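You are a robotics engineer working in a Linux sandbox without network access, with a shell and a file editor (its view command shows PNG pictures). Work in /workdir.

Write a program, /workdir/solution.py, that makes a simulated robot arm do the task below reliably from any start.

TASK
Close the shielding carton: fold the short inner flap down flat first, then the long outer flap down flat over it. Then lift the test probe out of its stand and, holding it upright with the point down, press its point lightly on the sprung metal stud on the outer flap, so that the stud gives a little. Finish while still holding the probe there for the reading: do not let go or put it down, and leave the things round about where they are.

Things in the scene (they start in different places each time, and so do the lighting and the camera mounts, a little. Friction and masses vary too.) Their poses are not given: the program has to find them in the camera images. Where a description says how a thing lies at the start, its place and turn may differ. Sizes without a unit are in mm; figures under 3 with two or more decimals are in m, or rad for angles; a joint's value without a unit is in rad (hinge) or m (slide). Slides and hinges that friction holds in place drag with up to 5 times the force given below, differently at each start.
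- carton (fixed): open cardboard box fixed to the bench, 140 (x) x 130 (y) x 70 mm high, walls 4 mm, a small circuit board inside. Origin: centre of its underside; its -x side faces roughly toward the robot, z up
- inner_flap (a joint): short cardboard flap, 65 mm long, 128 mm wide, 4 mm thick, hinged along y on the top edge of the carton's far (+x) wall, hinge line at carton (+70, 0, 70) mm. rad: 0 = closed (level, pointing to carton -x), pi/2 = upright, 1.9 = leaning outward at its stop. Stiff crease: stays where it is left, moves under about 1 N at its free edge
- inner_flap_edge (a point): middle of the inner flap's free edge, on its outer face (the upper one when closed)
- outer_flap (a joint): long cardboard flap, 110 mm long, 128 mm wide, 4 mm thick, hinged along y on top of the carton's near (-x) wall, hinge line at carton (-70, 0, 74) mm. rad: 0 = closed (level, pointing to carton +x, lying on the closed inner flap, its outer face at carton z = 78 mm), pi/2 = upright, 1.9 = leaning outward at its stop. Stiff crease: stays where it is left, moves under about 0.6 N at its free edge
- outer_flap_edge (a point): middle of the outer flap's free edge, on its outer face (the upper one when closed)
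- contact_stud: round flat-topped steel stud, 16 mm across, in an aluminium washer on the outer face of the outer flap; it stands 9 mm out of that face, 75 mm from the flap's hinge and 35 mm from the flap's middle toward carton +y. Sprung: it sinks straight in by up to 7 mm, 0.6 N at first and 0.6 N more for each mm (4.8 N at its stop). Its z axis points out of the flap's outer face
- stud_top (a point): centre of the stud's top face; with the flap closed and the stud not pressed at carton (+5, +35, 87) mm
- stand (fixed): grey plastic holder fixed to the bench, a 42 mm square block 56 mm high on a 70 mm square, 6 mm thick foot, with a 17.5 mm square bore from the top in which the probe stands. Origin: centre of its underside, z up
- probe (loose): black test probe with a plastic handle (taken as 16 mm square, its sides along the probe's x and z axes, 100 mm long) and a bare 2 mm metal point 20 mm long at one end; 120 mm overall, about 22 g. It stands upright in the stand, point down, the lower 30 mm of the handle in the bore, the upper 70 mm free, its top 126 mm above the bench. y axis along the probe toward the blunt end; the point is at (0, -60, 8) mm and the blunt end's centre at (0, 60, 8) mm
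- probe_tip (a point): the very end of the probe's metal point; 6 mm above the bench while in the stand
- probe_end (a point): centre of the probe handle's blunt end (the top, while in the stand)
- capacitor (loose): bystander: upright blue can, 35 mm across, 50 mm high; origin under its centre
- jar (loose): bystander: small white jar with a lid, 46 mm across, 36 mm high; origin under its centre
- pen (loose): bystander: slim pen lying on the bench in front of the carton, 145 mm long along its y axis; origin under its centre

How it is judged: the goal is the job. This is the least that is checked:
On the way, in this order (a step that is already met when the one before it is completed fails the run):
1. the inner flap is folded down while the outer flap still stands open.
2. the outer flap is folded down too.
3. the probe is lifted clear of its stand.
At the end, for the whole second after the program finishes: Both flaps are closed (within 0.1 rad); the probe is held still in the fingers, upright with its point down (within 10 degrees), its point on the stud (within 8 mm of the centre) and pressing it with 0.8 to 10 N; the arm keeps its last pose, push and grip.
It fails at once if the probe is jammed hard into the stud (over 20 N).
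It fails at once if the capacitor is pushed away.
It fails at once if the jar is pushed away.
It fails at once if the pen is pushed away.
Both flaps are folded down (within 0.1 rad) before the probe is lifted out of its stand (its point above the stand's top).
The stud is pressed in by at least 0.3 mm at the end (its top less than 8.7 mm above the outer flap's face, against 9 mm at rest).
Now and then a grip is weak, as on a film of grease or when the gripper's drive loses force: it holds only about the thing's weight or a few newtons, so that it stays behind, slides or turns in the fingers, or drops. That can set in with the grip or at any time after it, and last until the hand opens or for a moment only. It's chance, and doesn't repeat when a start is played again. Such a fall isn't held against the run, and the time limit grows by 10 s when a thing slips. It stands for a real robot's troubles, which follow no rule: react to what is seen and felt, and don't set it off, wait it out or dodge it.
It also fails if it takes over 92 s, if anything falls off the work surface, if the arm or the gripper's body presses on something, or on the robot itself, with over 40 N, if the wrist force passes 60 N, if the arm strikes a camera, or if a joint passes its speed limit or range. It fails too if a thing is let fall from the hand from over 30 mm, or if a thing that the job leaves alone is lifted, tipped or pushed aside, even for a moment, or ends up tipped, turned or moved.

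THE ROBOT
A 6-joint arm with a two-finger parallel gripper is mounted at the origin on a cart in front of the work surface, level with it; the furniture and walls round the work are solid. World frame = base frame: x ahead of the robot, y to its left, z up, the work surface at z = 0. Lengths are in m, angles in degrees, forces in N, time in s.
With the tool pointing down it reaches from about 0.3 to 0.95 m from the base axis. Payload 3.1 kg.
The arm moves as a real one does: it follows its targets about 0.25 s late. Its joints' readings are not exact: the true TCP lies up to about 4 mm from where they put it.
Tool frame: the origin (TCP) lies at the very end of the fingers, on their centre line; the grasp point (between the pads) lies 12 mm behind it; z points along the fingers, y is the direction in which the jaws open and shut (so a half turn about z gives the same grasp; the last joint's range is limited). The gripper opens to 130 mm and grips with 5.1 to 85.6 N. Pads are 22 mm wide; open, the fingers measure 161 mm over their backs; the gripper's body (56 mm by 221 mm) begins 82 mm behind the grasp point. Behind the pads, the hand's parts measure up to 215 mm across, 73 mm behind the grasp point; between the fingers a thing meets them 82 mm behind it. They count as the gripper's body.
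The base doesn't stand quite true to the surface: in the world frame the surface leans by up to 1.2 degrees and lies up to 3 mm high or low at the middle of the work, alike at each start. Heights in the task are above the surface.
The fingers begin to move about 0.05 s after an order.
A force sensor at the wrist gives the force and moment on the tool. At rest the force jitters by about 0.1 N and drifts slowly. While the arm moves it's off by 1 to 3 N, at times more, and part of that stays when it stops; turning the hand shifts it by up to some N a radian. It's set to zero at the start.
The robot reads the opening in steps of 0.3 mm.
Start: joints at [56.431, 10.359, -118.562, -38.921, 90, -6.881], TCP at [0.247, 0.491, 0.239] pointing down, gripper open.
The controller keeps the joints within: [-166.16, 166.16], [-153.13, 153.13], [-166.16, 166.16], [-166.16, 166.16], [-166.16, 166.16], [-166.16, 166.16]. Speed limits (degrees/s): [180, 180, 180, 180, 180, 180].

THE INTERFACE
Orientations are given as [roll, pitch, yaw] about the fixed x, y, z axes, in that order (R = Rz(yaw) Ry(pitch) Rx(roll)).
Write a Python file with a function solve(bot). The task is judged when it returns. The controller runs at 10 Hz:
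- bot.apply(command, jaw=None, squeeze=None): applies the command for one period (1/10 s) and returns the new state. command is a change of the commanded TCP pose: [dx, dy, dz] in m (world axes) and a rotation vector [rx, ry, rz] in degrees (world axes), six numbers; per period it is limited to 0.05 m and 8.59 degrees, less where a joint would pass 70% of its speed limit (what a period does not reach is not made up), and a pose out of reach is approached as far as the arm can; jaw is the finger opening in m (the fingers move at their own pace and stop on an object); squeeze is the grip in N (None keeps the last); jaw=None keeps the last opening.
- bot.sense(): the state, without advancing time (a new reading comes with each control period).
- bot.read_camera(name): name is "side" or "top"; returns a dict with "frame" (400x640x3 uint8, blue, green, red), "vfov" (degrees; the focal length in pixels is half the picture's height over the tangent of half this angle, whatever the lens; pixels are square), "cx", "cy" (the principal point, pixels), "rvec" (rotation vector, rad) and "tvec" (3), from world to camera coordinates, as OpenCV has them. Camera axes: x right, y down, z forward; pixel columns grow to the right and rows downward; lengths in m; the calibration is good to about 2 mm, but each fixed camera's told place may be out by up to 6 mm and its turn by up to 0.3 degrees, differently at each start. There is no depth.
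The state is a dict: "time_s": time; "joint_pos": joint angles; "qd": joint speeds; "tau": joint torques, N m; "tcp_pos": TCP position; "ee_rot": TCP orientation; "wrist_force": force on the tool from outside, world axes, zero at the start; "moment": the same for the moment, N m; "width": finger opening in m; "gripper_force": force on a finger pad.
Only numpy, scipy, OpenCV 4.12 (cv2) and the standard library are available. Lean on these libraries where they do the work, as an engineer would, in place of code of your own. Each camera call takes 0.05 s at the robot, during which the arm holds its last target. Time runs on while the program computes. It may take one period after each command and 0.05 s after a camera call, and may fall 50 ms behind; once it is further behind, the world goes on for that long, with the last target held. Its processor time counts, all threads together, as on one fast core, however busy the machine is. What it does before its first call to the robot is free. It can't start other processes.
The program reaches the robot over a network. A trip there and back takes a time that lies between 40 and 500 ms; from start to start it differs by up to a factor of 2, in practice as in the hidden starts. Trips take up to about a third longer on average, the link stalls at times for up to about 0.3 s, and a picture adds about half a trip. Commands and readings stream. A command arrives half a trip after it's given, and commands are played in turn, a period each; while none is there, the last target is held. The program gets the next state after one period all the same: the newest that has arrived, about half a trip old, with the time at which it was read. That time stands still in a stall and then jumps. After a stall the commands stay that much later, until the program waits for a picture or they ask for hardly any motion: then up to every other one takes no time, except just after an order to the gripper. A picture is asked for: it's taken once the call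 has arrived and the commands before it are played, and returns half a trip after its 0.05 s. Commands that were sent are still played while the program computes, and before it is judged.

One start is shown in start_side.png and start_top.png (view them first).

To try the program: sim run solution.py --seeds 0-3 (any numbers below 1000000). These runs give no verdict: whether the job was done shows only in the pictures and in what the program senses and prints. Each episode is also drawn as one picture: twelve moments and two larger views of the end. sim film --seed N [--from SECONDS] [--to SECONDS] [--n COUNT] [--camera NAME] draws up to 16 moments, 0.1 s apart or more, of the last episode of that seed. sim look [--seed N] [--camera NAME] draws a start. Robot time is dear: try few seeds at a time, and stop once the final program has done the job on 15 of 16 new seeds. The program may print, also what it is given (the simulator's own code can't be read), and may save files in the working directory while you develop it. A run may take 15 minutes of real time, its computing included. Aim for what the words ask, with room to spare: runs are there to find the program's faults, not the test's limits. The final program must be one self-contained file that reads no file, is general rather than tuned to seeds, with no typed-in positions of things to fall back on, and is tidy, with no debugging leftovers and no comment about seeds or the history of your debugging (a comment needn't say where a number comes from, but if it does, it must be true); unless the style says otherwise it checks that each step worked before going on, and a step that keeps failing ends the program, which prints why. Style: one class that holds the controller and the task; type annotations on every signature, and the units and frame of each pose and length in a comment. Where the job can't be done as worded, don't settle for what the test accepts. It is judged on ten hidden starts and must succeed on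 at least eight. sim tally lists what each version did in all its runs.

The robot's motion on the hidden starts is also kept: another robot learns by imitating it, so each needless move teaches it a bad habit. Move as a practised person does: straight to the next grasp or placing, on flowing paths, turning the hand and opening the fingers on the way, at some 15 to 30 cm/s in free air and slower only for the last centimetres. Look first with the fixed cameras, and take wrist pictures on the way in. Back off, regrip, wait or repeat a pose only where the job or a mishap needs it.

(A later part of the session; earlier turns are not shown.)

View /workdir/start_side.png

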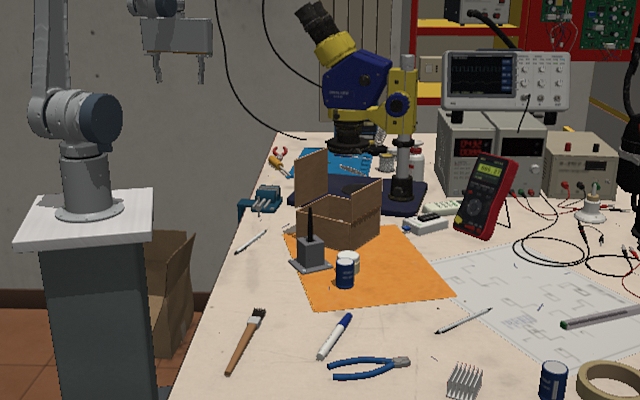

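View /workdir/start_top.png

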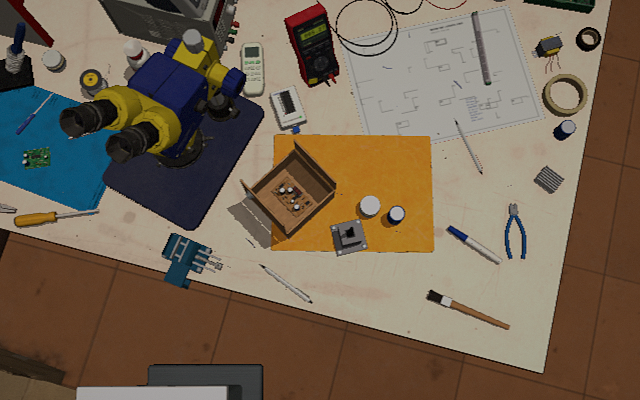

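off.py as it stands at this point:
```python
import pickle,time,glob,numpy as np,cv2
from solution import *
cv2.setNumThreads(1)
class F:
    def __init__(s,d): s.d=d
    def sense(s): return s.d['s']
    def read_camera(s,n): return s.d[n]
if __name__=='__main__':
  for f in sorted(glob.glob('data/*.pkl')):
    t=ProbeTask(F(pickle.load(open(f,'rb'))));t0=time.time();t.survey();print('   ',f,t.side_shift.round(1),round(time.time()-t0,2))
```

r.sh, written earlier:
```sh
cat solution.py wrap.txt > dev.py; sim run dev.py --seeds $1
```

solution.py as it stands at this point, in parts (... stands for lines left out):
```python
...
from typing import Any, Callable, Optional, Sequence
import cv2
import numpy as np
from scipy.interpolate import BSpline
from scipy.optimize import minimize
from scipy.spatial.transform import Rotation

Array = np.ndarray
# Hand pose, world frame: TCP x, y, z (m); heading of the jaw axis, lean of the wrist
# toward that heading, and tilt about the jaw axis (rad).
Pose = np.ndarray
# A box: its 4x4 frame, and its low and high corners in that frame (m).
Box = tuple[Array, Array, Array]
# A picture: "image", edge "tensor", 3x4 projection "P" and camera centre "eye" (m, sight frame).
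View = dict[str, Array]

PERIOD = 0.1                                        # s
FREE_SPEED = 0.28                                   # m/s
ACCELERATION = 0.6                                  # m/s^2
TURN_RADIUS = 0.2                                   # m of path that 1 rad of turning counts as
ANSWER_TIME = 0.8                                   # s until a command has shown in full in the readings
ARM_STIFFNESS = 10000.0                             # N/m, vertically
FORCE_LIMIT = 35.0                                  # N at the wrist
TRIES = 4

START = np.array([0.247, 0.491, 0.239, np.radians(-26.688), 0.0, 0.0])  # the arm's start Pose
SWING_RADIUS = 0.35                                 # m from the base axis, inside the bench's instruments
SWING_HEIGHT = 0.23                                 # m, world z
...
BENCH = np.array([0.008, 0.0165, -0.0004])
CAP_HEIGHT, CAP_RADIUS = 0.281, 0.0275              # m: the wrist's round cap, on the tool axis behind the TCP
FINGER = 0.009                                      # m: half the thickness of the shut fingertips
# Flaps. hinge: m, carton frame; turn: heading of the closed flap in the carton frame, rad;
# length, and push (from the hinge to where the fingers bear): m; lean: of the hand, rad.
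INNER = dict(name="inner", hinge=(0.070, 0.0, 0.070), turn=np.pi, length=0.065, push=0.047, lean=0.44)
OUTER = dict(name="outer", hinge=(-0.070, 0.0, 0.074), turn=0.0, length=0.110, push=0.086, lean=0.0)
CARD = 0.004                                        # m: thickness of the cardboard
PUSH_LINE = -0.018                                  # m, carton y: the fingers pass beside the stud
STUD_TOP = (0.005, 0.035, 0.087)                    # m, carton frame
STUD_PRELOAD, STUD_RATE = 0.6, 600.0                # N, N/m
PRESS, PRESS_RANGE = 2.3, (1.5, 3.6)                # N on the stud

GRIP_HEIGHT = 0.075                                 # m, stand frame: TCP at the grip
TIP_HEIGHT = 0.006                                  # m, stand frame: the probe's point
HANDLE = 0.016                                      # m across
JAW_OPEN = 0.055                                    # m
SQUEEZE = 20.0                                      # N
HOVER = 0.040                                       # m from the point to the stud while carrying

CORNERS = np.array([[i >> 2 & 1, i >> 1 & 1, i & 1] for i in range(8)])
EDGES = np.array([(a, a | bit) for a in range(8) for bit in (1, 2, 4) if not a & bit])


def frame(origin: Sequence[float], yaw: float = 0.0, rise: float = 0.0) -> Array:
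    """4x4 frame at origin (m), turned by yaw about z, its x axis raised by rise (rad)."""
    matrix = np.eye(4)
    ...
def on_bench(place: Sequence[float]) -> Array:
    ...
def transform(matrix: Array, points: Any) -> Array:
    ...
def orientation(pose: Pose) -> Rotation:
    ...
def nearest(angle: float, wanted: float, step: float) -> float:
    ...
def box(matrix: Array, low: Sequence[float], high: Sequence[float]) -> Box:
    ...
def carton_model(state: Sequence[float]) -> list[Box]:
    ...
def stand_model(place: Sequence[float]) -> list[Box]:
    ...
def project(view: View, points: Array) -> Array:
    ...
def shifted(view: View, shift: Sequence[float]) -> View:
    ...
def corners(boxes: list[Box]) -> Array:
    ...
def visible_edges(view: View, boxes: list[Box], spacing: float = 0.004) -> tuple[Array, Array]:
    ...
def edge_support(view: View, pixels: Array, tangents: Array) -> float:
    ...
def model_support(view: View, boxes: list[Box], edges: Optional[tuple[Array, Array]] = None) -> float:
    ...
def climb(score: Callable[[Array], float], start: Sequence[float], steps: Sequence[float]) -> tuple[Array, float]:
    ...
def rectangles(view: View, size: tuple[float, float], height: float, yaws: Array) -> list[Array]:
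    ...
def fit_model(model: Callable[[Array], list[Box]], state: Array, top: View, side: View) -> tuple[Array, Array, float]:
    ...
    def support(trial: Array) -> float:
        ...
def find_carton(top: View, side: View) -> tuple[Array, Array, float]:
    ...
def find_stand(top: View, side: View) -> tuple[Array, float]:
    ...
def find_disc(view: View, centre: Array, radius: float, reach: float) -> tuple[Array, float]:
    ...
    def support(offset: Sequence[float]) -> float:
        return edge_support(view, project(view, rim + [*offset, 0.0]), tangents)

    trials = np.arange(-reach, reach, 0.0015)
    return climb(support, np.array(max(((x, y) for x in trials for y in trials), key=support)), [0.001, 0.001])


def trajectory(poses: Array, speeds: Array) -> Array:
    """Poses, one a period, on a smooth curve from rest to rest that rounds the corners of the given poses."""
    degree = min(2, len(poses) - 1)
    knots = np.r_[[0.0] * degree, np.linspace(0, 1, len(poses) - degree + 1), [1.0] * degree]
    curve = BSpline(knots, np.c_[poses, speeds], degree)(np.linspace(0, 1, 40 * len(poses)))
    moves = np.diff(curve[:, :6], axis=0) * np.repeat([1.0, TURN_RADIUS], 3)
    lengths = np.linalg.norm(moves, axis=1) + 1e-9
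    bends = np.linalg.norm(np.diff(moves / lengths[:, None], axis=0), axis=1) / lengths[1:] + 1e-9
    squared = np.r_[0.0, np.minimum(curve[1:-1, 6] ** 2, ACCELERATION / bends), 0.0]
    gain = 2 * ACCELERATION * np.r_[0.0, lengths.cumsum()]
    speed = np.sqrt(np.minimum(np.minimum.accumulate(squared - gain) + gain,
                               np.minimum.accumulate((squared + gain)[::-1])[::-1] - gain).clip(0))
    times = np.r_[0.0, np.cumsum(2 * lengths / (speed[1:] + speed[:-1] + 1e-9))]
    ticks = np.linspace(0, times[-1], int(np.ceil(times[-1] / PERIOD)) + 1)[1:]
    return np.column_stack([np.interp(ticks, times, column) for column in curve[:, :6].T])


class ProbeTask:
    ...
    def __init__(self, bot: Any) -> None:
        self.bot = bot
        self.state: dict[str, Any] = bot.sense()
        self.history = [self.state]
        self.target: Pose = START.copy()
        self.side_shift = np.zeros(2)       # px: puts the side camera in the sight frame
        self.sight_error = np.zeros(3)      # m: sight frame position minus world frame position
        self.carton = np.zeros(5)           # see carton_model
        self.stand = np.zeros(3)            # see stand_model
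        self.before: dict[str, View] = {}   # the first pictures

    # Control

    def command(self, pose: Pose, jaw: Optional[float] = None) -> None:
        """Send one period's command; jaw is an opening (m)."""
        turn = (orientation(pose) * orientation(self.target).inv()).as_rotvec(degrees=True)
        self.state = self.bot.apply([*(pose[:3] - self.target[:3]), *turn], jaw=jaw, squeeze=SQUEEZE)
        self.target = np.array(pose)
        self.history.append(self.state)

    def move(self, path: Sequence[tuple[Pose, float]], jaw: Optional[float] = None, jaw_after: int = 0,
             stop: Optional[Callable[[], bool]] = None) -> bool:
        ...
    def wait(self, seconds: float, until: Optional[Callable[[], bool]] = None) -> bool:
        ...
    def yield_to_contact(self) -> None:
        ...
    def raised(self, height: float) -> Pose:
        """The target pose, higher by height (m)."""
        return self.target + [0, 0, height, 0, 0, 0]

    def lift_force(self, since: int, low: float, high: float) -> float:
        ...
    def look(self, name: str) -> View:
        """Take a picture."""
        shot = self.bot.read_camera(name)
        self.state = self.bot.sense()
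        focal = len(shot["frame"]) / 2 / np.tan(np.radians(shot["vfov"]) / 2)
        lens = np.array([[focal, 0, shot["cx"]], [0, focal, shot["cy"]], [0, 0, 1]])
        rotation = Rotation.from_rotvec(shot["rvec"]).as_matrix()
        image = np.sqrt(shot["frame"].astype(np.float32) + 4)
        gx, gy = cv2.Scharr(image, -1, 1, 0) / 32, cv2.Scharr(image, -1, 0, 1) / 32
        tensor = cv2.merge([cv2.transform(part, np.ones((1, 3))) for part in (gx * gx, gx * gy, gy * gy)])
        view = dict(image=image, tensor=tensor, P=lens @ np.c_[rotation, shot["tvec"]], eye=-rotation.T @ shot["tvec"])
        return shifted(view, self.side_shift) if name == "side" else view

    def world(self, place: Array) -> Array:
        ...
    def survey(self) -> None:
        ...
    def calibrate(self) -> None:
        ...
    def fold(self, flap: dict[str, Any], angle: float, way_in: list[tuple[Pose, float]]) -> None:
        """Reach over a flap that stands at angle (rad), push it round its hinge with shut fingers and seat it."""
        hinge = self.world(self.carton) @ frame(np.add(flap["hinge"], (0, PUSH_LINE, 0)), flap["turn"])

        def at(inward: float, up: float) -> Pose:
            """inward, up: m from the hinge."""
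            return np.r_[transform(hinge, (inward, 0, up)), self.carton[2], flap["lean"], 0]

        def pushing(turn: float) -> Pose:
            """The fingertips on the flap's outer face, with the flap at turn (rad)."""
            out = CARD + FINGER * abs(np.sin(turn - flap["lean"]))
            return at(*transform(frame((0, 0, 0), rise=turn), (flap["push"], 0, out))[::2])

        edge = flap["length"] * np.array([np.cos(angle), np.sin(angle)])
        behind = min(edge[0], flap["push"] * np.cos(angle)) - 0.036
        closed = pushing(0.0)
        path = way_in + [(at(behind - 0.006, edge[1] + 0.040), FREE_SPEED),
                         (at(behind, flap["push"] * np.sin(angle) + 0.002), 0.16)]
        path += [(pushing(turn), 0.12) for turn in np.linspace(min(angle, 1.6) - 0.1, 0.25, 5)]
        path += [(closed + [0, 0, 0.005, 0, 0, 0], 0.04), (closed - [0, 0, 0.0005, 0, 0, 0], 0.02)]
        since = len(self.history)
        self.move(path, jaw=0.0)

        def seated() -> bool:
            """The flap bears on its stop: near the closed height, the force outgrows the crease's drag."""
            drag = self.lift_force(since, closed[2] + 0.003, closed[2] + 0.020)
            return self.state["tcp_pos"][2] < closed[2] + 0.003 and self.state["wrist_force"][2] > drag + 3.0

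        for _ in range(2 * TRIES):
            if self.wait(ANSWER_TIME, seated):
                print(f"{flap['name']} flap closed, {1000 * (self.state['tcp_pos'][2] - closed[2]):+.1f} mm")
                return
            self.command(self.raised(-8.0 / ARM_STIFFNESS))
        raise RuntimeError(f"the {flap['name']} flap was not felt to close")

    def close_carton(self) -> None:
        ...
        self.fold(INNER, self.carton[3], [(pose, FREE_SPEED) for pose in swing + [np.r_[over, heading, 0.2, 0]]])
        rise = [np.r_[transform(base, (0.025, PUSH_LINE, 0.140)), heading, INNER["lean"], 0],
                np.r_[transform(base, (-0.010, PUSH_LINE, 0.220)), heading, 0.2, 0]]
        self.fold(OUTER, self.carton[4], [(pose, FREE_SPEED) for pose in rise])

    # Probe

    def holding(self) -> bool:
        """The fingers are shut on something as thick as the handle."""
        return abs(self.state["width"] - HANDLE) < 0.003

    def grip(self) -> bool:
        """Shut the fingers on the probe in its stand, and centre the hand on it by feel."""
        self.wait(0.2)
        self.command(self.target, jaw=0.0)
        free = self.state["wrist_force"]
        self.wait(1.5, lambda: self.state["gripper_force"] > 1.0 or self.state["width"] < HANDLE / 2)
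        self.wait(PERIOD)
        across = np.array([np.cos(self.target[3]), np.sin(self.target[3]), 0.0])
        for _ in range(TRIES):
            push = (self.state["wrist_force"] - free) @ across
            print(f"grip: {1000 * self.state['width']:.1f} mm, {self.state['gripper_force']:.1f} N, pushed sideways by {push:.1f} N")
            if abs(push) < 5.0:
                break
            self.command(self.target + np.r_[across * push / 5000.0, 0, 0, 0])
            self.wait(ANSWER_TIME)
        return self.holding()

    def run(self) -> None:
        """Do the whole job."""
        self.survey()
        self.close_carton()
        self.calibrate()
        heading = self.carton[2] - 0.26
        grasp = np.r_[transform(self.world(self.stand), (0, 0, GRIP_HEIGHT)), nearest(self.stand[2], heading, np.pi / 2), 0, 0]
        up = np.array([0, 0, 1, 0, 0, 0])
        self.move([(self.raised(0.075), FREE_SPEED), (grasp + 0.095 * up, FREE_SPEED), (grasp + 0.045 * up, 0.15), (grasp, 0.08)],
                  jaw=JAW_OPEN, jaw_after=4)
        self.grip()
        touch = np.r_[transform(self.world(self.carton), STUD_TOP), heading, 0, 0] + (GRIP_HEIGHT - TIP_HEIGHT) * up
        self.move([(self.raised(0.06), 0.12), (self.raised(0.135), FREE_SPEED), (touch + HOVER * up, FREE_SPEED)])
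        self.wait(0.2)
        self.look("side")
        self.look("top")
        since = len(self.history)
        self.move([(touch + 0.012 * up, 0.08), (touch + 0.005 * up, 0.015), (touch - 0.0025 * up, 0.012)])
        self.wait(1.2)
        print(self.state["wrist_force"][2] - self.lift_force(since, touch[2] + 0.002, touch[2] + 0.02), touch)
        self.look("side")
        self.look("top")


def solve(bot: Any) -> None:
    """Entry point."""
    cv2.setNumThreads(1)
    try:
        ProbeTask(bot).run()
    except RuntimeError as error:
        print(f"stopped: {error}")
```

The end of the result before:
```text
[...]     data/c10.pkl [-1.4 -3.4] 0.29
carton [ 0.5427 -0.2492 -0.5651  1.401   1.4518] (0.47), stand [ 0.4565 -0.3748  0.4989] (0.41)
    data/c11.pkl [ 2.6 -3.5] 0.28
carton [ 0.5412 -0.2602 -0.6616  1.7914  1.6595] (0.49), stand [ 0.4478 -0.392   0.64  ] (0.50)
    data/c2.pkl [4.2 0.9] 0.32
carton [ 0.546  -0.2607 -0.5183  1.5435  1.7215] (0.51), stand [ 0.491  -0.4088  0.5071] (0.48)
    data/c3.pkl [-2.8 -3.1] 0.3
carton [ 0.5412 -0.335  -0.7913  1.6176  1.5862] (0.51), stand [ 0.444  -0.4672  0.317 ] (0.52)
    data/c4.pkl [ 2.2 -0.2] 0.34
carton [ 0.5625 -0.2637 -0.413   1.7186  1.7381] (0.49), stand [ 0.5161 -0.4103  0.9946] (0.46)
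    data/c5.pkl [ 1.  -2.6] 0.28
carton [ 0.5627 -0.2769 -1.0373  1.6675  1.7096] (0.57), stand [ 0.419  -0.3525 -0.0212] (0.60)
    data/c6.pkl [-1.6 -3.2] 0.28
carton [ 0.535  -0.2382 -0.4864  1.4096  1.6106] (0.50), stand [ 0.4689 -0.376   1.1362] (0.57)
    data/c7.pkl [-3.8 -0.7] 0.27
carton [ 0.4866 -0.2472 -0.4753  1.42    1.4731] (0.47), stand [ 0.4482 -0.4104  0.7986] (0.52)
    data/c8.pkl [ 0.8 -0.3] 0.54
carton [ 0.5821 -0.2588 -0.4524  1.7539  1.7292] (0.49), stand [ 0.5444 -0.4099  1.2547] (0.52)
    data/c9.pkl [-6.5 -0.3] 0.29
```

```bash
cd /workdir; bash r.sh 0-3
```

```text
seed 0: ran (27.05 s, 0.29 s of it while the program computed)
  peaks (forces smoothed over 0.04 s; joint_speed as a share of its limit): {'wrist_N': 13.9, 'joint_speed': 0.34}
  printed:
    carton [ 0.542  -0.3    -0.8085  1.6503  1.557 ] (0.47), stand [ 0.459  -0.4335  0.7538] (0.52)
    inner flap closed, -0.7 mm
    outer flap closed, -0.4 mm
    top camera off by [7.1 0.5] mm (0.63)
    grip: 16.6 mm, 19.9 N, pushed sideways by 5.3 N
    grip: 16.3 mm, 19.8 N, pushed sideways by 2.0 N
    1.9916144492975094 [ 0.56213727 -0.28149445  0.15546713 -1.06848078  0.          0.        ]
    log 5420_4335 t=25.1
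seed 1: ran (23.15 s, 0.32 s of it while the program computed)
  peaks (forces smoothed over 0.04 s; joint_speed as a share of its limit): {'wrist_N': 17.31, 'joint_speed': 0.33}
  printed:
    carton [ 0.5412 -0.2601 -0.6626  1.7931  1.6349] (0.49), stand [ 0.4476 -0.3923  0.6361] (0.50)
    inner flap closed, -0.4 mm
    outer flap closed, -0.4 mm
    top camera off by [-1.5  7.2] mm (0.64)
    grip: 16.3 mm, 19.9 N, pushed sideways by -0.1 N
    1.8529484479824063 [ 0.56766791 -0.24514053  0.15611122 -0.9226131   0.          0.        ]
    log 5412_3923 t=21.0
seed 2: ran (23.61 s, 0.29 s of it while the program computed)
  peaks (forces smoothed over 0.04 s; joint_speed as a share of its limit): {'wrist_N': 13.77, 'joint_speed': 0.33}
  printed:
    carton [ 0.5463 -0.2606 -0.5179  1.5366  1.7239] (0.50), stand [ 0.4909 -0.4086  0.5074] (0.48)
    inner flap closed, -0.3 mm
    outer flap closed, -0.5 mm
    top camera off by [8.2 2.4] mm (0.65)
    grip: 16.3 mm, 20.0 N, pushed sideways by -0.7 N
    2.554344394389308 [ 0.55806929 -0.23675424  0.15617281 -0.77794248  0.          0.        ]
    log 5463_4086 t=21.4
seed 3: ran (26.85 s, 0.24 s of it while the program computed)
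  peaks (forces smoothed over 0.04 s; joint_speed as a share of its limit): {'wrist_N': 15.44, 'joint_speed': 0.36}
  printed:
    carton [ 0.5403 -0.3394 -0.3886  1.7641  1.6231] (0.53), stand [ 0.474  -0.4854  0.71  ] (0.55)
    inner flap closed, -0.6 mm
    outer flap closed, -0.6 mm
    top camera off by [ 3.7 -3.7] mm (0.64)
    grip: 16.3 mm, 20.0 N, pushed sideways by -0.9 N
    0.677917782279855 [ 0.55331007 -0.30614773  0.15498974 -0.64859053  0.          0.        ]
    log 5403_4854 t=24.9
seed 0 drawn, picture: /workdir/pics/film_19_0.png
seed 1 drawn, picture: /workdir/pics/film_19_1.png
seed 2 drawn, picture: /workdir/pics/film_19_2.png
seed 3 drawn, picture: /workdir/pics/film_19_3.png
4 run
```

```bash
cd /workdir; cat > v.py <<'E'
import sys,pickle
from off import *
def load(k):
    L,pics,v=pickle.load(open(f'log/r_{k}.pkl','rb'));return L,pics,v
def task(pics,v,i):
    n,d,s,_=pics[i];t=ProbeTask(F({'s':s,n:d}));vars(t).update(v);t.state=s;return t,t.look(n)
def dump(k,a,b):
    L,pics,v=load(k);p=START[:3].copy();np.set_printoptions(precision=1,suppress=True)
    for i,(c,j,s) in enumerate(L):
        p=p+c[:3]
        if a<=s['time_s']<=b: print('%.2f'%s['time_s'],p*1e3,s['tcp_pos']*1e3,s['wrist_force'],'%.1f %.1f'%(s['width']*1e3,s['gripper_force']),j if j is not None else '',*[q[0] for q in pics if q[3]==i+1])
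def crop(view,d,X,h=45,sc=5):
    u=project(view,X).round().astype(int)
    return cv2.resize(d['frame'][u[1]-h:u[1]+h,u[0]-h:u[0]+h],None,fx=sc,fy=sc,interpolation=cv2.INTER_CUBIC)
if __name__=='__main__':
    R=[]
    for k in sys.argv[1:]:
        L,pics,v=load(k);r=[]
        for i in(3,4,-2,-1):
            t,view=task(pics,v,i);S=transform(on_bench(t.carton),STUD_TOP)
            r.append(crop(view,pics[i][1],S+[0,0,.05]))
            if i==-1: print(k,'stud',find_disc(view,S,.008,.006),find_disc(view,S-[0,0,.007],.012,.006))
        R.append(np.hstack(r))
    cv2.imwrite('pics/z.png',cv2.convertScaleAbs(np.vstack(R),alpha=1.4))
E
python3 v.py 5420_4335 5412_3923 5463_4086 5403_4854; python3 -c "
from v import *
dump('5403_4854',14,26)"
```

View /workdir/pics/z.png

```text
5420_4335 stud (array([-0.003 , -0.0045]), np.float64(0.41724980810299805)) (array([1.50317383e-03, 2.60009766e-05]), np.float64(0.4786279851916815))
5412_3923 stud (array([-0.0058324 , -0.00160488]), np.float64(0.3827233168149896)) (array([-0.00052917, -0.00012836]), np.float64(0.37322244510740055))
5463_4086 stud (array([-0.0063033 ,  0.00175942]), np.float64(0.573419763960387)) (array([-0.00067322, -0.00054907]), np.float64(0.3966341201939515))
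5403_4854 stud (array([-0.00581019, -0.00043523]), np.float64(0.30391047161422835)) (array([-9.76562500e-05,  1.87304687e-03]), np.float64(0.29045335207755635))
14.08 [ 523.9 -354.8  131.7] [ 480.4 -339.2  155.9] [-3.   0.6  2.4] 0.6 1.3 
14.17 [ 531.1 -357.5  122.7] [ 488.6 -342.5  152.5] [-3.2 -0.1  1. ] 0.6 1.3 
14.28 [ 536.9 -359.7  112.6] [ 499.2 -346.3  147. ] [-3.7  0.  -0.5] 0.6 1.2 
14.38 [ 541.7 -361.5  102.1] [ 508.5 -349.2  140.7] [-3.6 -0.3  0.4] 0.6 1.2 
14.47 [ 545.  -362.6   92.6] [ 516.9 -351.8  134.3] [-3.3  0.8  0.5] 0.6 1.2 
14.57 [ 546.6 -363.1   85.4] [ 525.8 -354.8  125.8] [-3.1  0.5  0.7] 0.6 1.1 
14.67 [ 547.3 -363.3   80.6] [ 532.2 -357.2  117.6] [-2.5  0.8  0.8] 0.6 1.1 
14.78 [ 547.6 -363.4   77.4] [ 538.3 -359.3  107.3] [-2.4  0.7  1.3] 0.6 1.1 
14.88 [ 547.6 -363.4   75.5] [ 542.6 -360.8   97.6] [-2.8  0.6  1.5] 0.6 1.1 
14.93 [ 547.6 -363.4   75.5] [ 544.  -361.2   93.6] [-2.6  0.3  1.5] 0.6 1.0 
14.93 [ 547.6 -363.4   75.5] [ 544.  -361.2   93.6] [-2.6  0.3  1.5] 0.6 1.0 
15.17 [ 547.6 -363.4   75.5] [ 547.4 -362.1   80.8] [-1.9  0.8  2.1] 0.6 1.0 
15.28 [ 547.6 -363.4   75.5] [ 548.1 -362.3   77.8] [-2.3  0.4  1.6] 0.6 1.0 
15.38 [ 547.6 -363.4   75.5] [ 548.4 -362.3   76.6] [-2.   0.6  2.1] 0.6 1.1 
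15.47 [ 547.6 -363.4   75.5] [ 548.5 -362.4   76. ] [-2.2  0.8  2.1] 0.6 1.1 
15.58 [ 547.6 -363.4   75.5] [ 548.5 -362.4   75.7] [-2.3  0.8  2. ] 0.6 1.2 
15.66 [ 547.6 -363.4   75.5] [ 548.5 -362.4   75.5] [-2.2  0.4  2.4] 0.6 1.2 
15.77 [ 547.6 -363.4   74.7] [ 548.5 -362.4   75.5] [-2.6  1.5  3.2] 0.6 1.7 
15.87 [ 547.6 -363.4   74.7] [ 548.5 -362.4   75.5] [-2.8  2.2  3.7] 0.6 2.0 
15.97 [ 547.6 -363.4   74.7] [ 548.5 -362.4   75.4] [-3.3  2.6  4.7] 0.6 2.4  top
16.41 [ 547.6 -363.4   77.6] [ 548.6 -362.5   75.3] [-8.5  6.3 10.8] 0.6 5.4 
16.52 [ 547.4 -363.8   85.9] [ 548.6 -362.5   75.3] [-8.5  6.5 10.8] 0.6 5.5 
16.62 [ 546.4 -365.4   99.7] [ 548.6 -362.5   75.3] [-8.5  6.4 10.9] 0.6 5.5 
16.71 [ 543.3 -370.   117.3] [ 548.7 -362.5   75.4] [-4.2  2.9  4.8] 0.6 2.6 
16.81 [ 538.1 -378.   132.5] [ 547.7 -361.7   77.1] [-0.1  0.8 -1.9] 0.6 0.0 0.055
16.93 [ 530.6 -389.2  144.4] [ 546.8 -363.3   87.4] [-0.1  1.2 -0.7] 0.6 0.0 
17.01 [ 520.5 -404.6  153. ] [ 545.8 -365.9   98.7] [0.3 0.4 0.2] 10.5 0.0 
17.08 [ 508.3 -423.1  157.6] [ 544.  -369.4  109.5] [0.4 1.2 0.4] 30.5 0.0 
17.21 [ 496.  -441.8  159.3] [ 538.4 -378.6  126.6] [0.9 0.2 0.1] 52.9 0.0 
17.31 [ 485.1 -458.4  158.9] [ 531.6 -389.1  138.1] [ 0.6  0.1 -0.3] 54.8 0.0 
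17.43 [ 476.8 -471.   156. ] [ 521.6 -404.1  147.6] [-0.2 -0.2 -0.2] 54.8 0.0 
17.51 [ 471.6 -478.9  150.6] [ 513.1 -417.   152.1] [ 0.3 -0.2 -0.6] 55.1 0.0 
17.62 [ 469.5 -482.2  143.5] [ 500.4 -436.2  155.6] [-0.3 -0.9 -0.6] 55.1 0.0 
17.73 [ 469.3 -482.4  133.1] [ 490.  -452.1  157.8] [ 1.3 -0.9  1.3] 55.1 0.0 
17.82 [ 469.3 -482.4  117.8] [ 481.3 -464.2  156.2] [ 0.2 -0.4  0.7] 55.1 0.0 
17.90 [ 469.3 -482.4  103.4] [ 474.4 -472.3  151.6] [-1.8 -2.3 -0.4] 55.1 0.0 
18.01 [ 469.3 -482.4   91.4] [ 472.1 -478.6  145.3] [-0.1 -1.1 -0. ] 55.1 0.0 
18.12 [ 469.3 -482.4   81.2] [ 471.3 -481.8  134.1] [-0.1 -1.2  0.3] 55.1 0.0 
18.22 [ 469.3 -482.4   73.2] [ 470.8 -481.7  121.8] [ 0.8 -1.2  0. ] 55.1 0.0 
18.32 [ 469.3 -482.4   70.4] [ 471.5 -481.   108.9] [ 0.8 -0.   0.3] 55.1 0.0 
18.42 [ 469.3 -482.4   70.4] [ 471.8 -480.7   96.9] [-0.3 -0.5 -0.2] 55.1 0.0 
18.50 [ 469.3 -482.4   70.4] [ 471.3 -480.8   87.9] [ 0.9 -0.5 -0.3] 55.1 0.0 
18.62 [ 469.3 -482.4   70.4] [ 470.5 -481.1   78.1] [ 0.5 -0.3 -0.5] 55.1 0.0 0.0
18.73 [ 469.3 -482.4   70.4] [ 470.  -481.5   74. ] [ 0.6 -0.3 -0.7] 55.1 0.0 
18.82 [ 469.3 -482.4   70.4] [ 469.7 -481.8   72. ] [ 0.4 -0.6 -0.4] 46.8 0.0 
18.92 [ 469.3 -482.4   70.4] [ 469.6 -482.    71.1] [ 0.3 -0.6  0.1] 22.4 0.0 
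19.02 [ 469.3 -482.4   70.4] [ 469.7 -482.2   70.9] [ 0.4 -0.1  2.2] 16.3 20.0 
19.10 [ 469.3 -482.4   70.4] [ 469.7 -482.3   70.9] [-0.1  0.3  3.3] 16.3 20.0 
19.20 [ 469.3 -482.4   73.4] [ 469.7 -482.3   70.9] [-0.3  0.8  4.6] 16.3 20.0 
19.32 [ 469.3 -482.4   82.2] [ 469.7 -482.4   70.9] [-0.6  1.1  5.7] 16.3 20.0 
19.43 [ 469.3 -482.4   94.3] [ 469.7 -482.4   70.9] [-0.7  1.   5.8] 16.3 20.0 
19.52 [ 469.3 -482.4  106.8] [ 469.7 -482.4   70.9] [-0.3  0.7  5.1] 16.3 20.0 
19.62 [ 469.3 -482.4  119.9] [ 469.2 -481.9   73.1] [ 6.8 -7.3 -4. ] 16.3 20.1 
19.73 [ 469.3 -482.4  134. ] [ 469.1 -481.9   80.1] [ 5.8 -6.5 -3. ] 16.3 20.1 
19.82 [ 469.3 -482.4  149.6] [ 469.  -481.9   88.9] [ 5.3 -6.7 -2.5] 16.3 20.1 
19.93 [ 469.3 -482.4  164.3] [ 469.  -481.9  101. ] [ 3.5 -5.1 -1.6] 16.3 20.1 
20.01 [ 469.8 -481.3  173.6] [ 467.8 -480.5  110. ] [-0.1  0.  -1.2] 16.3 20.0 
20.12 [ 473.  -474.6  181.5] [ 467.9 -480.6  124.7] [ 0.1 -1.2 -1.2] 16.3 20.0 
20.23 [ 479.4 -461.1  188.2] [ 468.1 -480.8  140.2] [ 0.3 -0.1 -0.4] 16.3 20.0 
20.32 [ 488.7 -441.6  192.9] [ 468.  -480.8  153.1] [ 0.2 -0.5 -0.2] 16.3 20.0 
20.43 [ 499.7 -418.7  195.7] [ 468.  -479.6  164.6] [-0.  -1.3 -0.5] 16.3 20.0 
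20.51 [ 510.9 -395.1  197. ] [ 469.7 -475.8  173.2] [-1.  -2.   0.9] 16.3 20.0 
20.62 [ 522.4 -371.   197.2] [ 478.2 -463.5  183.4] [ 0.3 -1.5 -0.1] 16.3 20.0 
20.73 [ 533.4 -347.8  196.9] [ 488.6 -444.9  190.3] [-1.1 -0.8 -0.1] 16.3 20.0 
20.82 [ 542.1 -329.6  196.2] [ 497.8 -425.6  193.3] [ 0.  -1.  -0.2] 16.3 5.0 
20.92 [ 548.3 -316.7  195.6] [ 508.8 -402.9  195.3] [ 0.3 -0.5  0.9] 16.3 4.2 
21.02 [ 551.7 -309.5  195.2] [ 521.6 -375.7  195.7] [-0.6  0.5 -1. ] 16.3 4.2 
21.12 [ 553.3 -306.1  195. ] [ 531.  -355.7  195.9] [ 0.6  0.3 -0.1] 16.3 4.2 
21.21 [ 553.3 -306.1  195. ] [ 538.9 -338.6  195.7] [ 1.5  0.5 -0.7] 16.3 4.2 
21.32 [ 553.3 -306.1  195. ] [ 545.6 -323.8  195.3] [ 0.6  0.8 -0.9] 16.3 4.2  side top
22.06 [ 553.3 -306.1  192. ] [ 553.2 -306.   194.5] [ 0.1 -0.3 -0.6] 16.3 4.2 
22.16 [ 553.3 -306.1  184.5] [ 553.2 -305.9  194.5] [ 0.1 -0.3 -0.6] 16.3 4.2 
22.27 [ 553.3 -306.1  176.9] [ 553.3 -305.8  194.5] [ 0.1 -0.1 -0.2] 16.3 4.2 
22.36 [ 553.3 -306.1  169.8] [ 553.6 -305.9  194.3] [-0.3  0.1  0.6] 16.3 4.2 
22.47 [ 553.3 -306.1  163.8] [ 553.6 -305.9  190. ] [-0.2 -0.2  0.5] 16.3 4.2 
22.56 [ 553.3 -306.1  160.2] [ 553.4 -305.8  184. ] [ 0.2 -0.3 -0.2] 16.3 4.2 
22.66 [ 553.3 -306.1  158. ] [ 553.3 -305.7  177. ] [ 0.3 -0.1 -0.1] 16.3 4.2 
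22.76 [ 553.3 -306.1  156.3] [ 553.3 -305.7  170.6] [ 0.7  0.2 -0.5] 16.3 4.2 
22.86 [ 553.3 -306.1  154.8] [ 553.3 -305.7  165.4] [ 0.5 -0.3 -0.9] 16.3 4.2 
22.94 [ 553.3 -306.1  153.5] [ 553.3 -305.7  162.1] [ 0.4 -0.3  0.1] 16.3 4.2 
23.06 [ 553.3 -306.1  152.5] [ 553.3 -305.7  158.8] [ 0.3  0.  -0.6] 16.3 4.2 
23.17 [ 553.3 -306.1  152.5] [ 553.4 -305.7  156.5] [ 0.3 -0.1 -0.5] 16.3 4.2 
23.23 [ 553.3 -306.1  152.5] [ 553.4 -305.7  155.4] [ 0.5  0.2 -0.3] 16.3 4.2 
23.35 [ 553.3 -306.1  152.5] [ 553.4 -305.8  153.9] [ 0.3 -0.4  0.2] 16.3 4.2 
23.46 [ 553.3 -306.1  152.5] [ 553.4 -305.8  152.9] [ 0.5 -0.3  0.2] 16.3 4.2 
23.55 [ 553.3 -306.1  152.5] [ 553.4 -305.8  152.5] [ 0.7 -0.1  0.2] 16.3 4.2 
23.62 [ 553.3 -306.1  152.5] [ 553.4 -305.8  152.4] [ 0.6 -0.1  0.1] 16.3 4.2 
23.75 [ 553.3 -306.1  152.5] [ 553.4 -305.8  152.2] [ 0.4 -0.2  0.1] 16.3 4.2 
23.85 [ 553.3 -306.1  152.5] [ 553.4 -305.8  152.1] [ 0.2 -0.4  0.2] 16.3 4.2 
23.95 [ 553.3 -306.1  152.5] [ 553.3 -305.7  152.1] [ 0.2 -0.2  0.5] 16.3 4.2 
24.06 [ 553.3 -306.1  152.5] [ 553.3 -305.7  152. ] [ 0.3 -0.2  0.1] 16.3 4.2 
24.16 [ 553.3 -306.1  152.5] [ 553.3 -305.7  152. ] [ 0.5 -0.5 -0. ] 16.3 4.2 
24.27 [ 553.3 -306.1  152.5] [ 553.3 -305.7  152. ] [ 0.2 -0.2  0.1] 16.3 4.2  side top side top
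```

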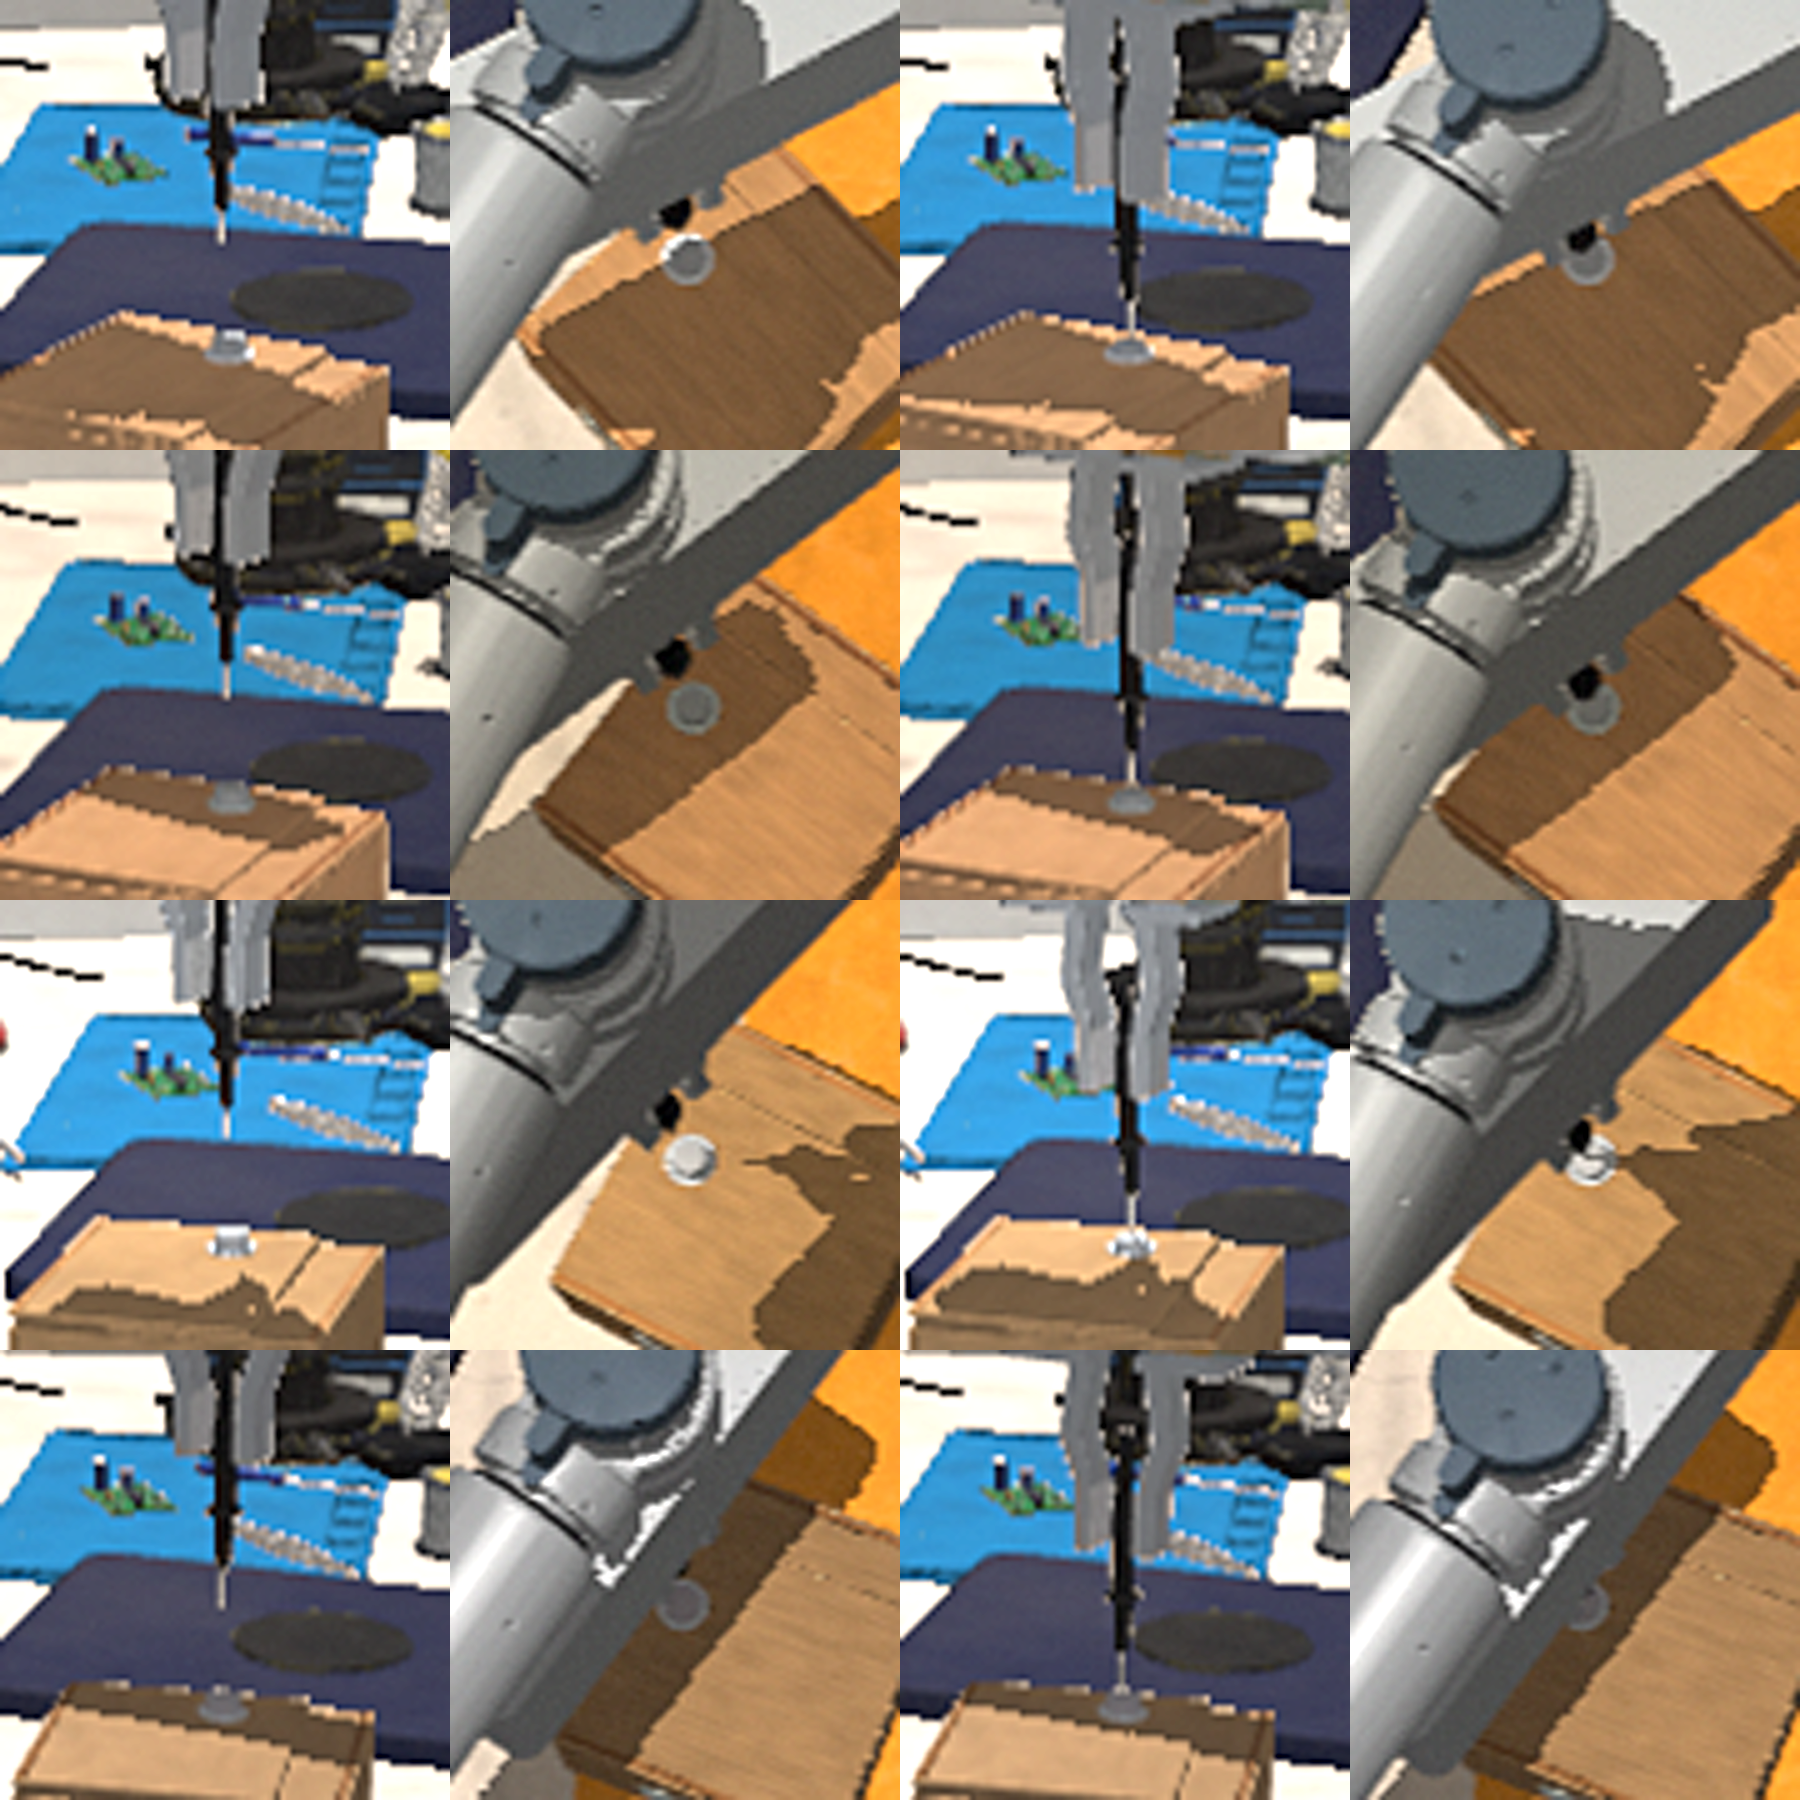

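```bash
cd /workdir; python3 - <<'E'
s=open('solution.py').read()
s=s.replace('''def trajectory(''','''def probe_evidence(view: View, tips: Array, axes: Array) -> Array:
    """Evidence (above 0: for) at each of PROBE_MARKS for probes with the given points (m, sight frame) and unit axes.

    The handle shows as a line darker than both its sides, the metal point as a thin, whiter one.
    """
    pixels = project(view, tips[:, None] + PROBE_MARKS[:, None] * axes[:, None])
    normal = (pixels[:, -1:] - pixels[:, :1])[..., ::-1] * [1, -1]
    normal /= np.linalg.norm(normal, axis=2, keepdims=True)

    def ridge(image: Array, gap: float) -> Array:
        left, middle, right = (cv2.remap(image, (pixels + k * gap * normal).astype(np.float32), None, cv2.INTER_LINEAR)
                               for k in (-1, 0, 1))
        return np.tanh((middle - np.maximum(left, right)).clip(0) / 2.5)

    return np.where(PROBE_MARKS > POINT_LENGTH, ridge(-view["light"], 4.0) - 0.35, ridge(view["white"], 2.0) - 0.1)


def trajectory(''')
s=s.replace('''HANDLE = 0.016  ''','''POINT_LENGTH = 0.020                                # m of bare metal
PROBE_MARKS = np.arange(0.001, 0.120, 0.002)        # m from the point along the probe
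GRASP_POINT = np.array([0.0, 0.0, -0.012])          # m, tool frame
HANDLE = 0.016  ''')
s=s.replace('''view = dict(image=image, tensor=tensor, P=lens @ np.c_[rotation, shot["tvec"]], eye=-rotation.T @ shot["tvec"])''','''view = dict(image=image, light=np.maximum.reduce(cv2.split(image)), white=np.minimum.reduce(cv2.split(image)),
                    tensor=tensor, P=lens @ np.c_[rotation, shot["tvec"]], eye=-rotation.T @ shot["tvec"])''')
s=s.replace('''# A picture: "image", edge "tensor", 3x4 projection "P" and camera centre "eye" (m, sight frame).''','''# A picture: the square root of its colours ("image"), of their largest ("light") and smallest ("white"),
# its edge "tensor", its 3x4 projection "P" and the camera centre "eye" (m, sight frame).''')
s=s.replace('''        self.before: dict''','''        self.point = np.zeros(3)            # m, tool frame: the held probe's point
        self.slant = 0.0                    # rad: the hand's tilt at which the held probe is upright
        self.before: dict''')
s=s.replace('''jaw: Optional[float] = None) -> None:
        """Send one''','''jaw: Optional[float] = None) -> None:
        """Send one''').replace('squeeze=SQUEEZE)','squeeze=self.squeeze)').replace('''        self.side_shift = np.zeros(2) ''','''        self.squeeze = SQUEEZE              # N
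        self.side_shift = np.zeros(2) ''')
s=s.replace('''CORNERS = np''','''UP = np.array([0.0, 0.0, 1.0, 0.0, 0.0, 0.0])       # raises a Pose by 1 m
CORNERS = np''')
s=s.replace('self.target + [0, 0, height, 0, 0, 0]','self.target + height * UP').replace('closed + [0, 0, 0.005, 0, 0, 0]','closed + 0.005 * UP').replace('closed - [0, 0, 0.0005, 0, 0, 0]','closed - 0.0008 * UP')
s=s.replace("ARM_STIFFNESS = 10000.0                             # N/m, vertically","STIFFNESS_UP, STIFFNESS_ACROSS = 10000.0, 5000.0    # N/m: the arm's").replace('ARM_STIFFNESS','STIFFNESS_UP')
a=s.index('    # Probe\n');b=s.index('def solve(')
s=s[:a]+'''    # Probe

    def holding(self) -> bool:
        """The fingers are shut on something as thick as the handle."""
        return abs(self.state["width"] - HANDLE) < 0.004

    def firm(self) -> bool:
        """The fingers hold the handle with the force that was ordered."""
        return self.holding() and self.state["gripper_force"] > 0.7 * SQUEEZE

    def upright(self, point: Array, heading: float) -> Pose:
        """The pose that holds the probe upright with its point at point (m, world frame); heading in rad."""
        pose = np.r_[0, 0, 0, heading, 0, self.slant]
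        return pose + np.r_[point - orientation(pose).apply(self.point), 0, 0, 0]

    def grip(self) -> bool:
        """Shut the fingers on the probe and centre the hand on it by feel; True if the grip is firm."""
        self.squeeze = SQUEEZE
        self.wait(0.3)
        self.command(self.target, jaw=0.0)
        free = np.median([reading["wrist_force"] for reading in self.history[-3:]], axis=0)
        self.wait(1.5, lambda: self.state["gripper_force"] > 1.0 or self.state["width"] < HANDLE / 2)
        self.wait(PERIOD)
        across = np.array([np.cos(self.target[3]), np.sin(self.target[3]), 0.0])
        for _ in range(TRIES):
            push = (self.state["wrist_force"] - free) @ across
            print(f"grip: {1000 * self.state['width']:.1f} mm, {self.state['gripper_force']:.1f} N, {push:+.1f} N sideways")
            if abs(push) > 2.5:
                self.command(self.target + np.r_[across * (push / STIFFNESS_ACROSS + 0.0004 * np.sign(push)), 0, 0, 0])
            if abs(push) < 12.0:
                break
            self.wait(ANSWER_TIME)
        return self.firm()

    def release(self, jaw: float) -> None:
        """Open the fingers to jaw (m) where the hand is."""
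        self.command(self.target, jaw=jaw)
        self.wait(1.5, lambda: self.state["width"] > jaw - 0.003)

    def inspect(self) -> bool:
        """See how the probe sits in the fingers and take note of a slide or turn; False if it is not seen."""
        self.wait(0.3)
        side = self.look("side")
        hand = Rotation.from_euler("xyz", self.state["ee_rot"], degrees=True)
        slide, turn, aside = (grid.reshape(-1, 1) for grid in np.meshgrid(
            np.arange(-0.036, 0.046, 0.001), np.radians(np.arange(-40, 41, 2)), np.arange(-0.002, 0.0021, 0.001)))
        turned = Rotation.from_euler("y", turn)
        axes = Rotation.from_euler("y", turn - self.slant).apply([0, 0, -1])
        points = GRASP_POINT + turned.apply(self.point - GRASP_POINT) - slide * axes
        tips = self.state["tcp_pos"] + self.sight_error + hand.apply(points + aside * [0, 1, 0])
        below_fingers = PROBE_MARKS < np.sum((GRASP_POINT - points) * axes, axis=1, keepdims=True) - 0.018
        scores = np.sum(probe_evidence(side, tips, hand.apply(axes)) * below_fingers, axis=1)
        best = np.argmax(scores - 5.0 * np.abs(turn[:, 0]))
        print(f"probe in the fingers: slid {1000 * slide[best, 0]:+.0f} mm, turned {np.degrees(turn[best, 0]):+.0f} deg "
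              f"({scores[best]:.1f}) {aside[best]}")
        if scores[best] < 3.0:
            return False
        if abs(turn[best, 0]) > np.radians(3):
            self.point, self.slant = points[best], self.slant - turn[best, 0]
        elif abs(slide[best, 0]) > 0.0025:
            self.point = self.point + slide[best, 0] * Rotation.from_euler("y", -self.slant).apply([0, 0, 1])
        return True

    def press(self, stud: Array, heading: float) -> bool:
        """Lower the point on to the stud (m, world frame); True once its spring pushes back lightly and steadily."""
        touch = self.upright(stud, heading)
        since = len(self.history)
        depth = (PRESS - STUD_PRELOAD) / STUD_RATE
        if not self.move([(touch + 0.016 * UP, 0.08), (touch + 0.005 * UP, 0.02), (touch - depth * UP, 0.012)],
                         stop=lambda: not self.firm()):
            return False
        free = self.lift_force(since, touch[2] + 0.002, touch[2] + 0.030)
        for _ in range(TRIES):
            if self.wait(ANSWER_TIME + 0.3, lambda: not self.firm()):
                return False
            force = np.mean([reading["wrist_force"][2] for reading in self.history[-5:]]) - free
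            print(f"{force:.1f} N on the stud, {1000 * depth:.1f} mm down")
            if PRESS_RANGE[0] < force < PRESS_RANGE[1]:
                return True
            step = np.clip((PRESS - force) / STUD_RATE, -0.003, 0.003)
            depth += step
            if abs(depth) > STUD_TRAVEL:
                break
            self.move([(self.raised(-step), 0.012)])
        return False

    def reach_stand(self, heading: float) -> Pose:
        """Bring the open fingers round the probe in its stand, as near to heading (rad) as its sides allow."""
        grasp = np.r_[transform(self.world(self.stand), (0, 0, GRIP_HEIGHT)), nearest(self.stand[2], heading, np.pi / 2), 0, 0]
        rise = self.raised(max(0.0, grasp[2] + 0.080 - self.target[2]))
        self.move([(rise, FREE_SPEED), (grasp + 0.095 * UP, FREE_SPEED), (grasp + 0.045 * UP, 0.15), (grasp, 0.08)],
                  jaw=JAW_OPEN, jaw_after=4)
        return grasp

    def put_back(self, home: Array, heading: float) -> None:
        """Stand the probe in its bore again, with the point at home (m, world frame), and let go."""
        seat = self.upright(home, heading)
        clear = max(self.target[2], seat[2] + 0.115)
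        if np.linalg.norm(self.target[:2] - seat[:2]) > 0.01:
            self.move([(self.raised(clear - self.target[2]), 0.12), (seat + (clear - seat[2]) * UP, 0.18),
                       (seat + 0.070 * UP, 0.10), (seat + 0.036 * UP, 0.04)])
        self.squeeze = GUIDING_SQUEEZE
        self.move([(seat + 0.001 * UP, 0.03)])
        self.wait(0.4)
        self.release(JAW_OPEN)

    def run(self) -> None:
        """Do the whole job."""
        self.survey()
        self.close_carton()
        self.calibrate()
        stud = transform(self.world(self.carton), STUD_TOP)
        heading = self.carton[2] - 0.26     # rad: keeps the hand's long body off the instruments beside the carton
        grasp = self.reach_stand(heading)
        for _ in range(TRIES):
            self.point, self.slant = np.array([0.0, 0.0, GRIP_HEIGHT - TIP_HEIGHT]), 0.0
            if not self.grip():
                self.release(JAW_OPEN)
                continue
            grasp = self.target
            home = grasp[:3] - (0, 0, GRIP_HEIGHT - TIP_HEIGHT)
            self.move([(self.raised(0.025), 0.05), (self.raised(0.06), 0.15), (self.raised(0.135), FREE_SPEED),
                       (self.upright(stud, heading) + HOVER * UP, FREE_SPEED)], stop=lambda: not self.holding())
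            if self.holding() and self.inspect() and self.firm() and self.press(stud, heading):
                print("done: the probe is held on the stud")
                return
            if self.holding():
                print("the grip is weak: taking the probe afresh")
                self.put_back(home, grasp[3])
                self.move([(grasp, 0.05)])
            else:
                self.move([(self.raised(0.03), .2), (np.r_[0.36, -0.08, 0.25, heading, 0, 0], .28)], jaw=JAW_OPEN)
                self.wait(0.5)
                raise RuntimeError("lost")
        raise RuntimeError("the probe kept slipping")


'''+s[b:]
s=s.replace('''STUD_PRELOAD, STUD_RATE = 0.6, 600.0                # N, N/m''','''STUD_PRELOAD, STUD_RATE = 0.6, 600.0                # N, N/m
STUD_TRAVEL = 0.007                                 # m''').replace('''SQUEEZE = 20.0                                      # N''','''SQUEEZE = 20.0                                      # N
GUIDING_SQUEEZE = 6.0                               # N: lets the probe give way in the fingers if it jams in the bore''')
open('solution.py','w').write(s)
E
cat > t6.py <<'E'
from v import *
print(orientation(np.r_[0,0,0,0,0,.3]).apply(Rotation.from_euler('y',-.3).apply([0,0,1])))
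for k in '5420_4335 5412_3923 5463_4086 5403_4854'.split():
    L,pics,v=load(k)
    for i in(3,-2):
        t,_=task(pics,v,i);t.wait=lambda *a:0;t.point=np.array([0,0,.069]);t0=time.time();t.inspect();print(time.time()-t0)
E
python3 t6.py
```

```text
[ 1.16033234e-16  3.20726428e-17 -1.00000000e+00]
probe in the fingers: slid +3 mm, turned +0 deg (18.6) [-0.001]
0.1898512840270996
probe in the fingers: slid +2 mm, turned +4 deg (18.5) [-0.002]
0.12926912307739258
probe in the fingers: slid +3 mm, turned +0 deg (17.5) [-0.001]
0.14254093170166016
probe in the fingers: slid +2 mm, turned +2 deg (19.7) [-0.001]
0.11159801483154297
probe in the fingers: slid +2 mm, turned +0 deg (16.3) [-0.001]
0.13439083099365234
probe in the fingers: slid +2 mm, turned +4 deg (19.5) [-0.002]
0.10937047004699707
probe in the fingers: slid +4 mm, turned +0 deg (21.8) [-0.001]
0.127457857131958
probe in the fingers: slid +2 mm, turned +4 deg (18.1) [-0.002]
0.1133265495300293
```

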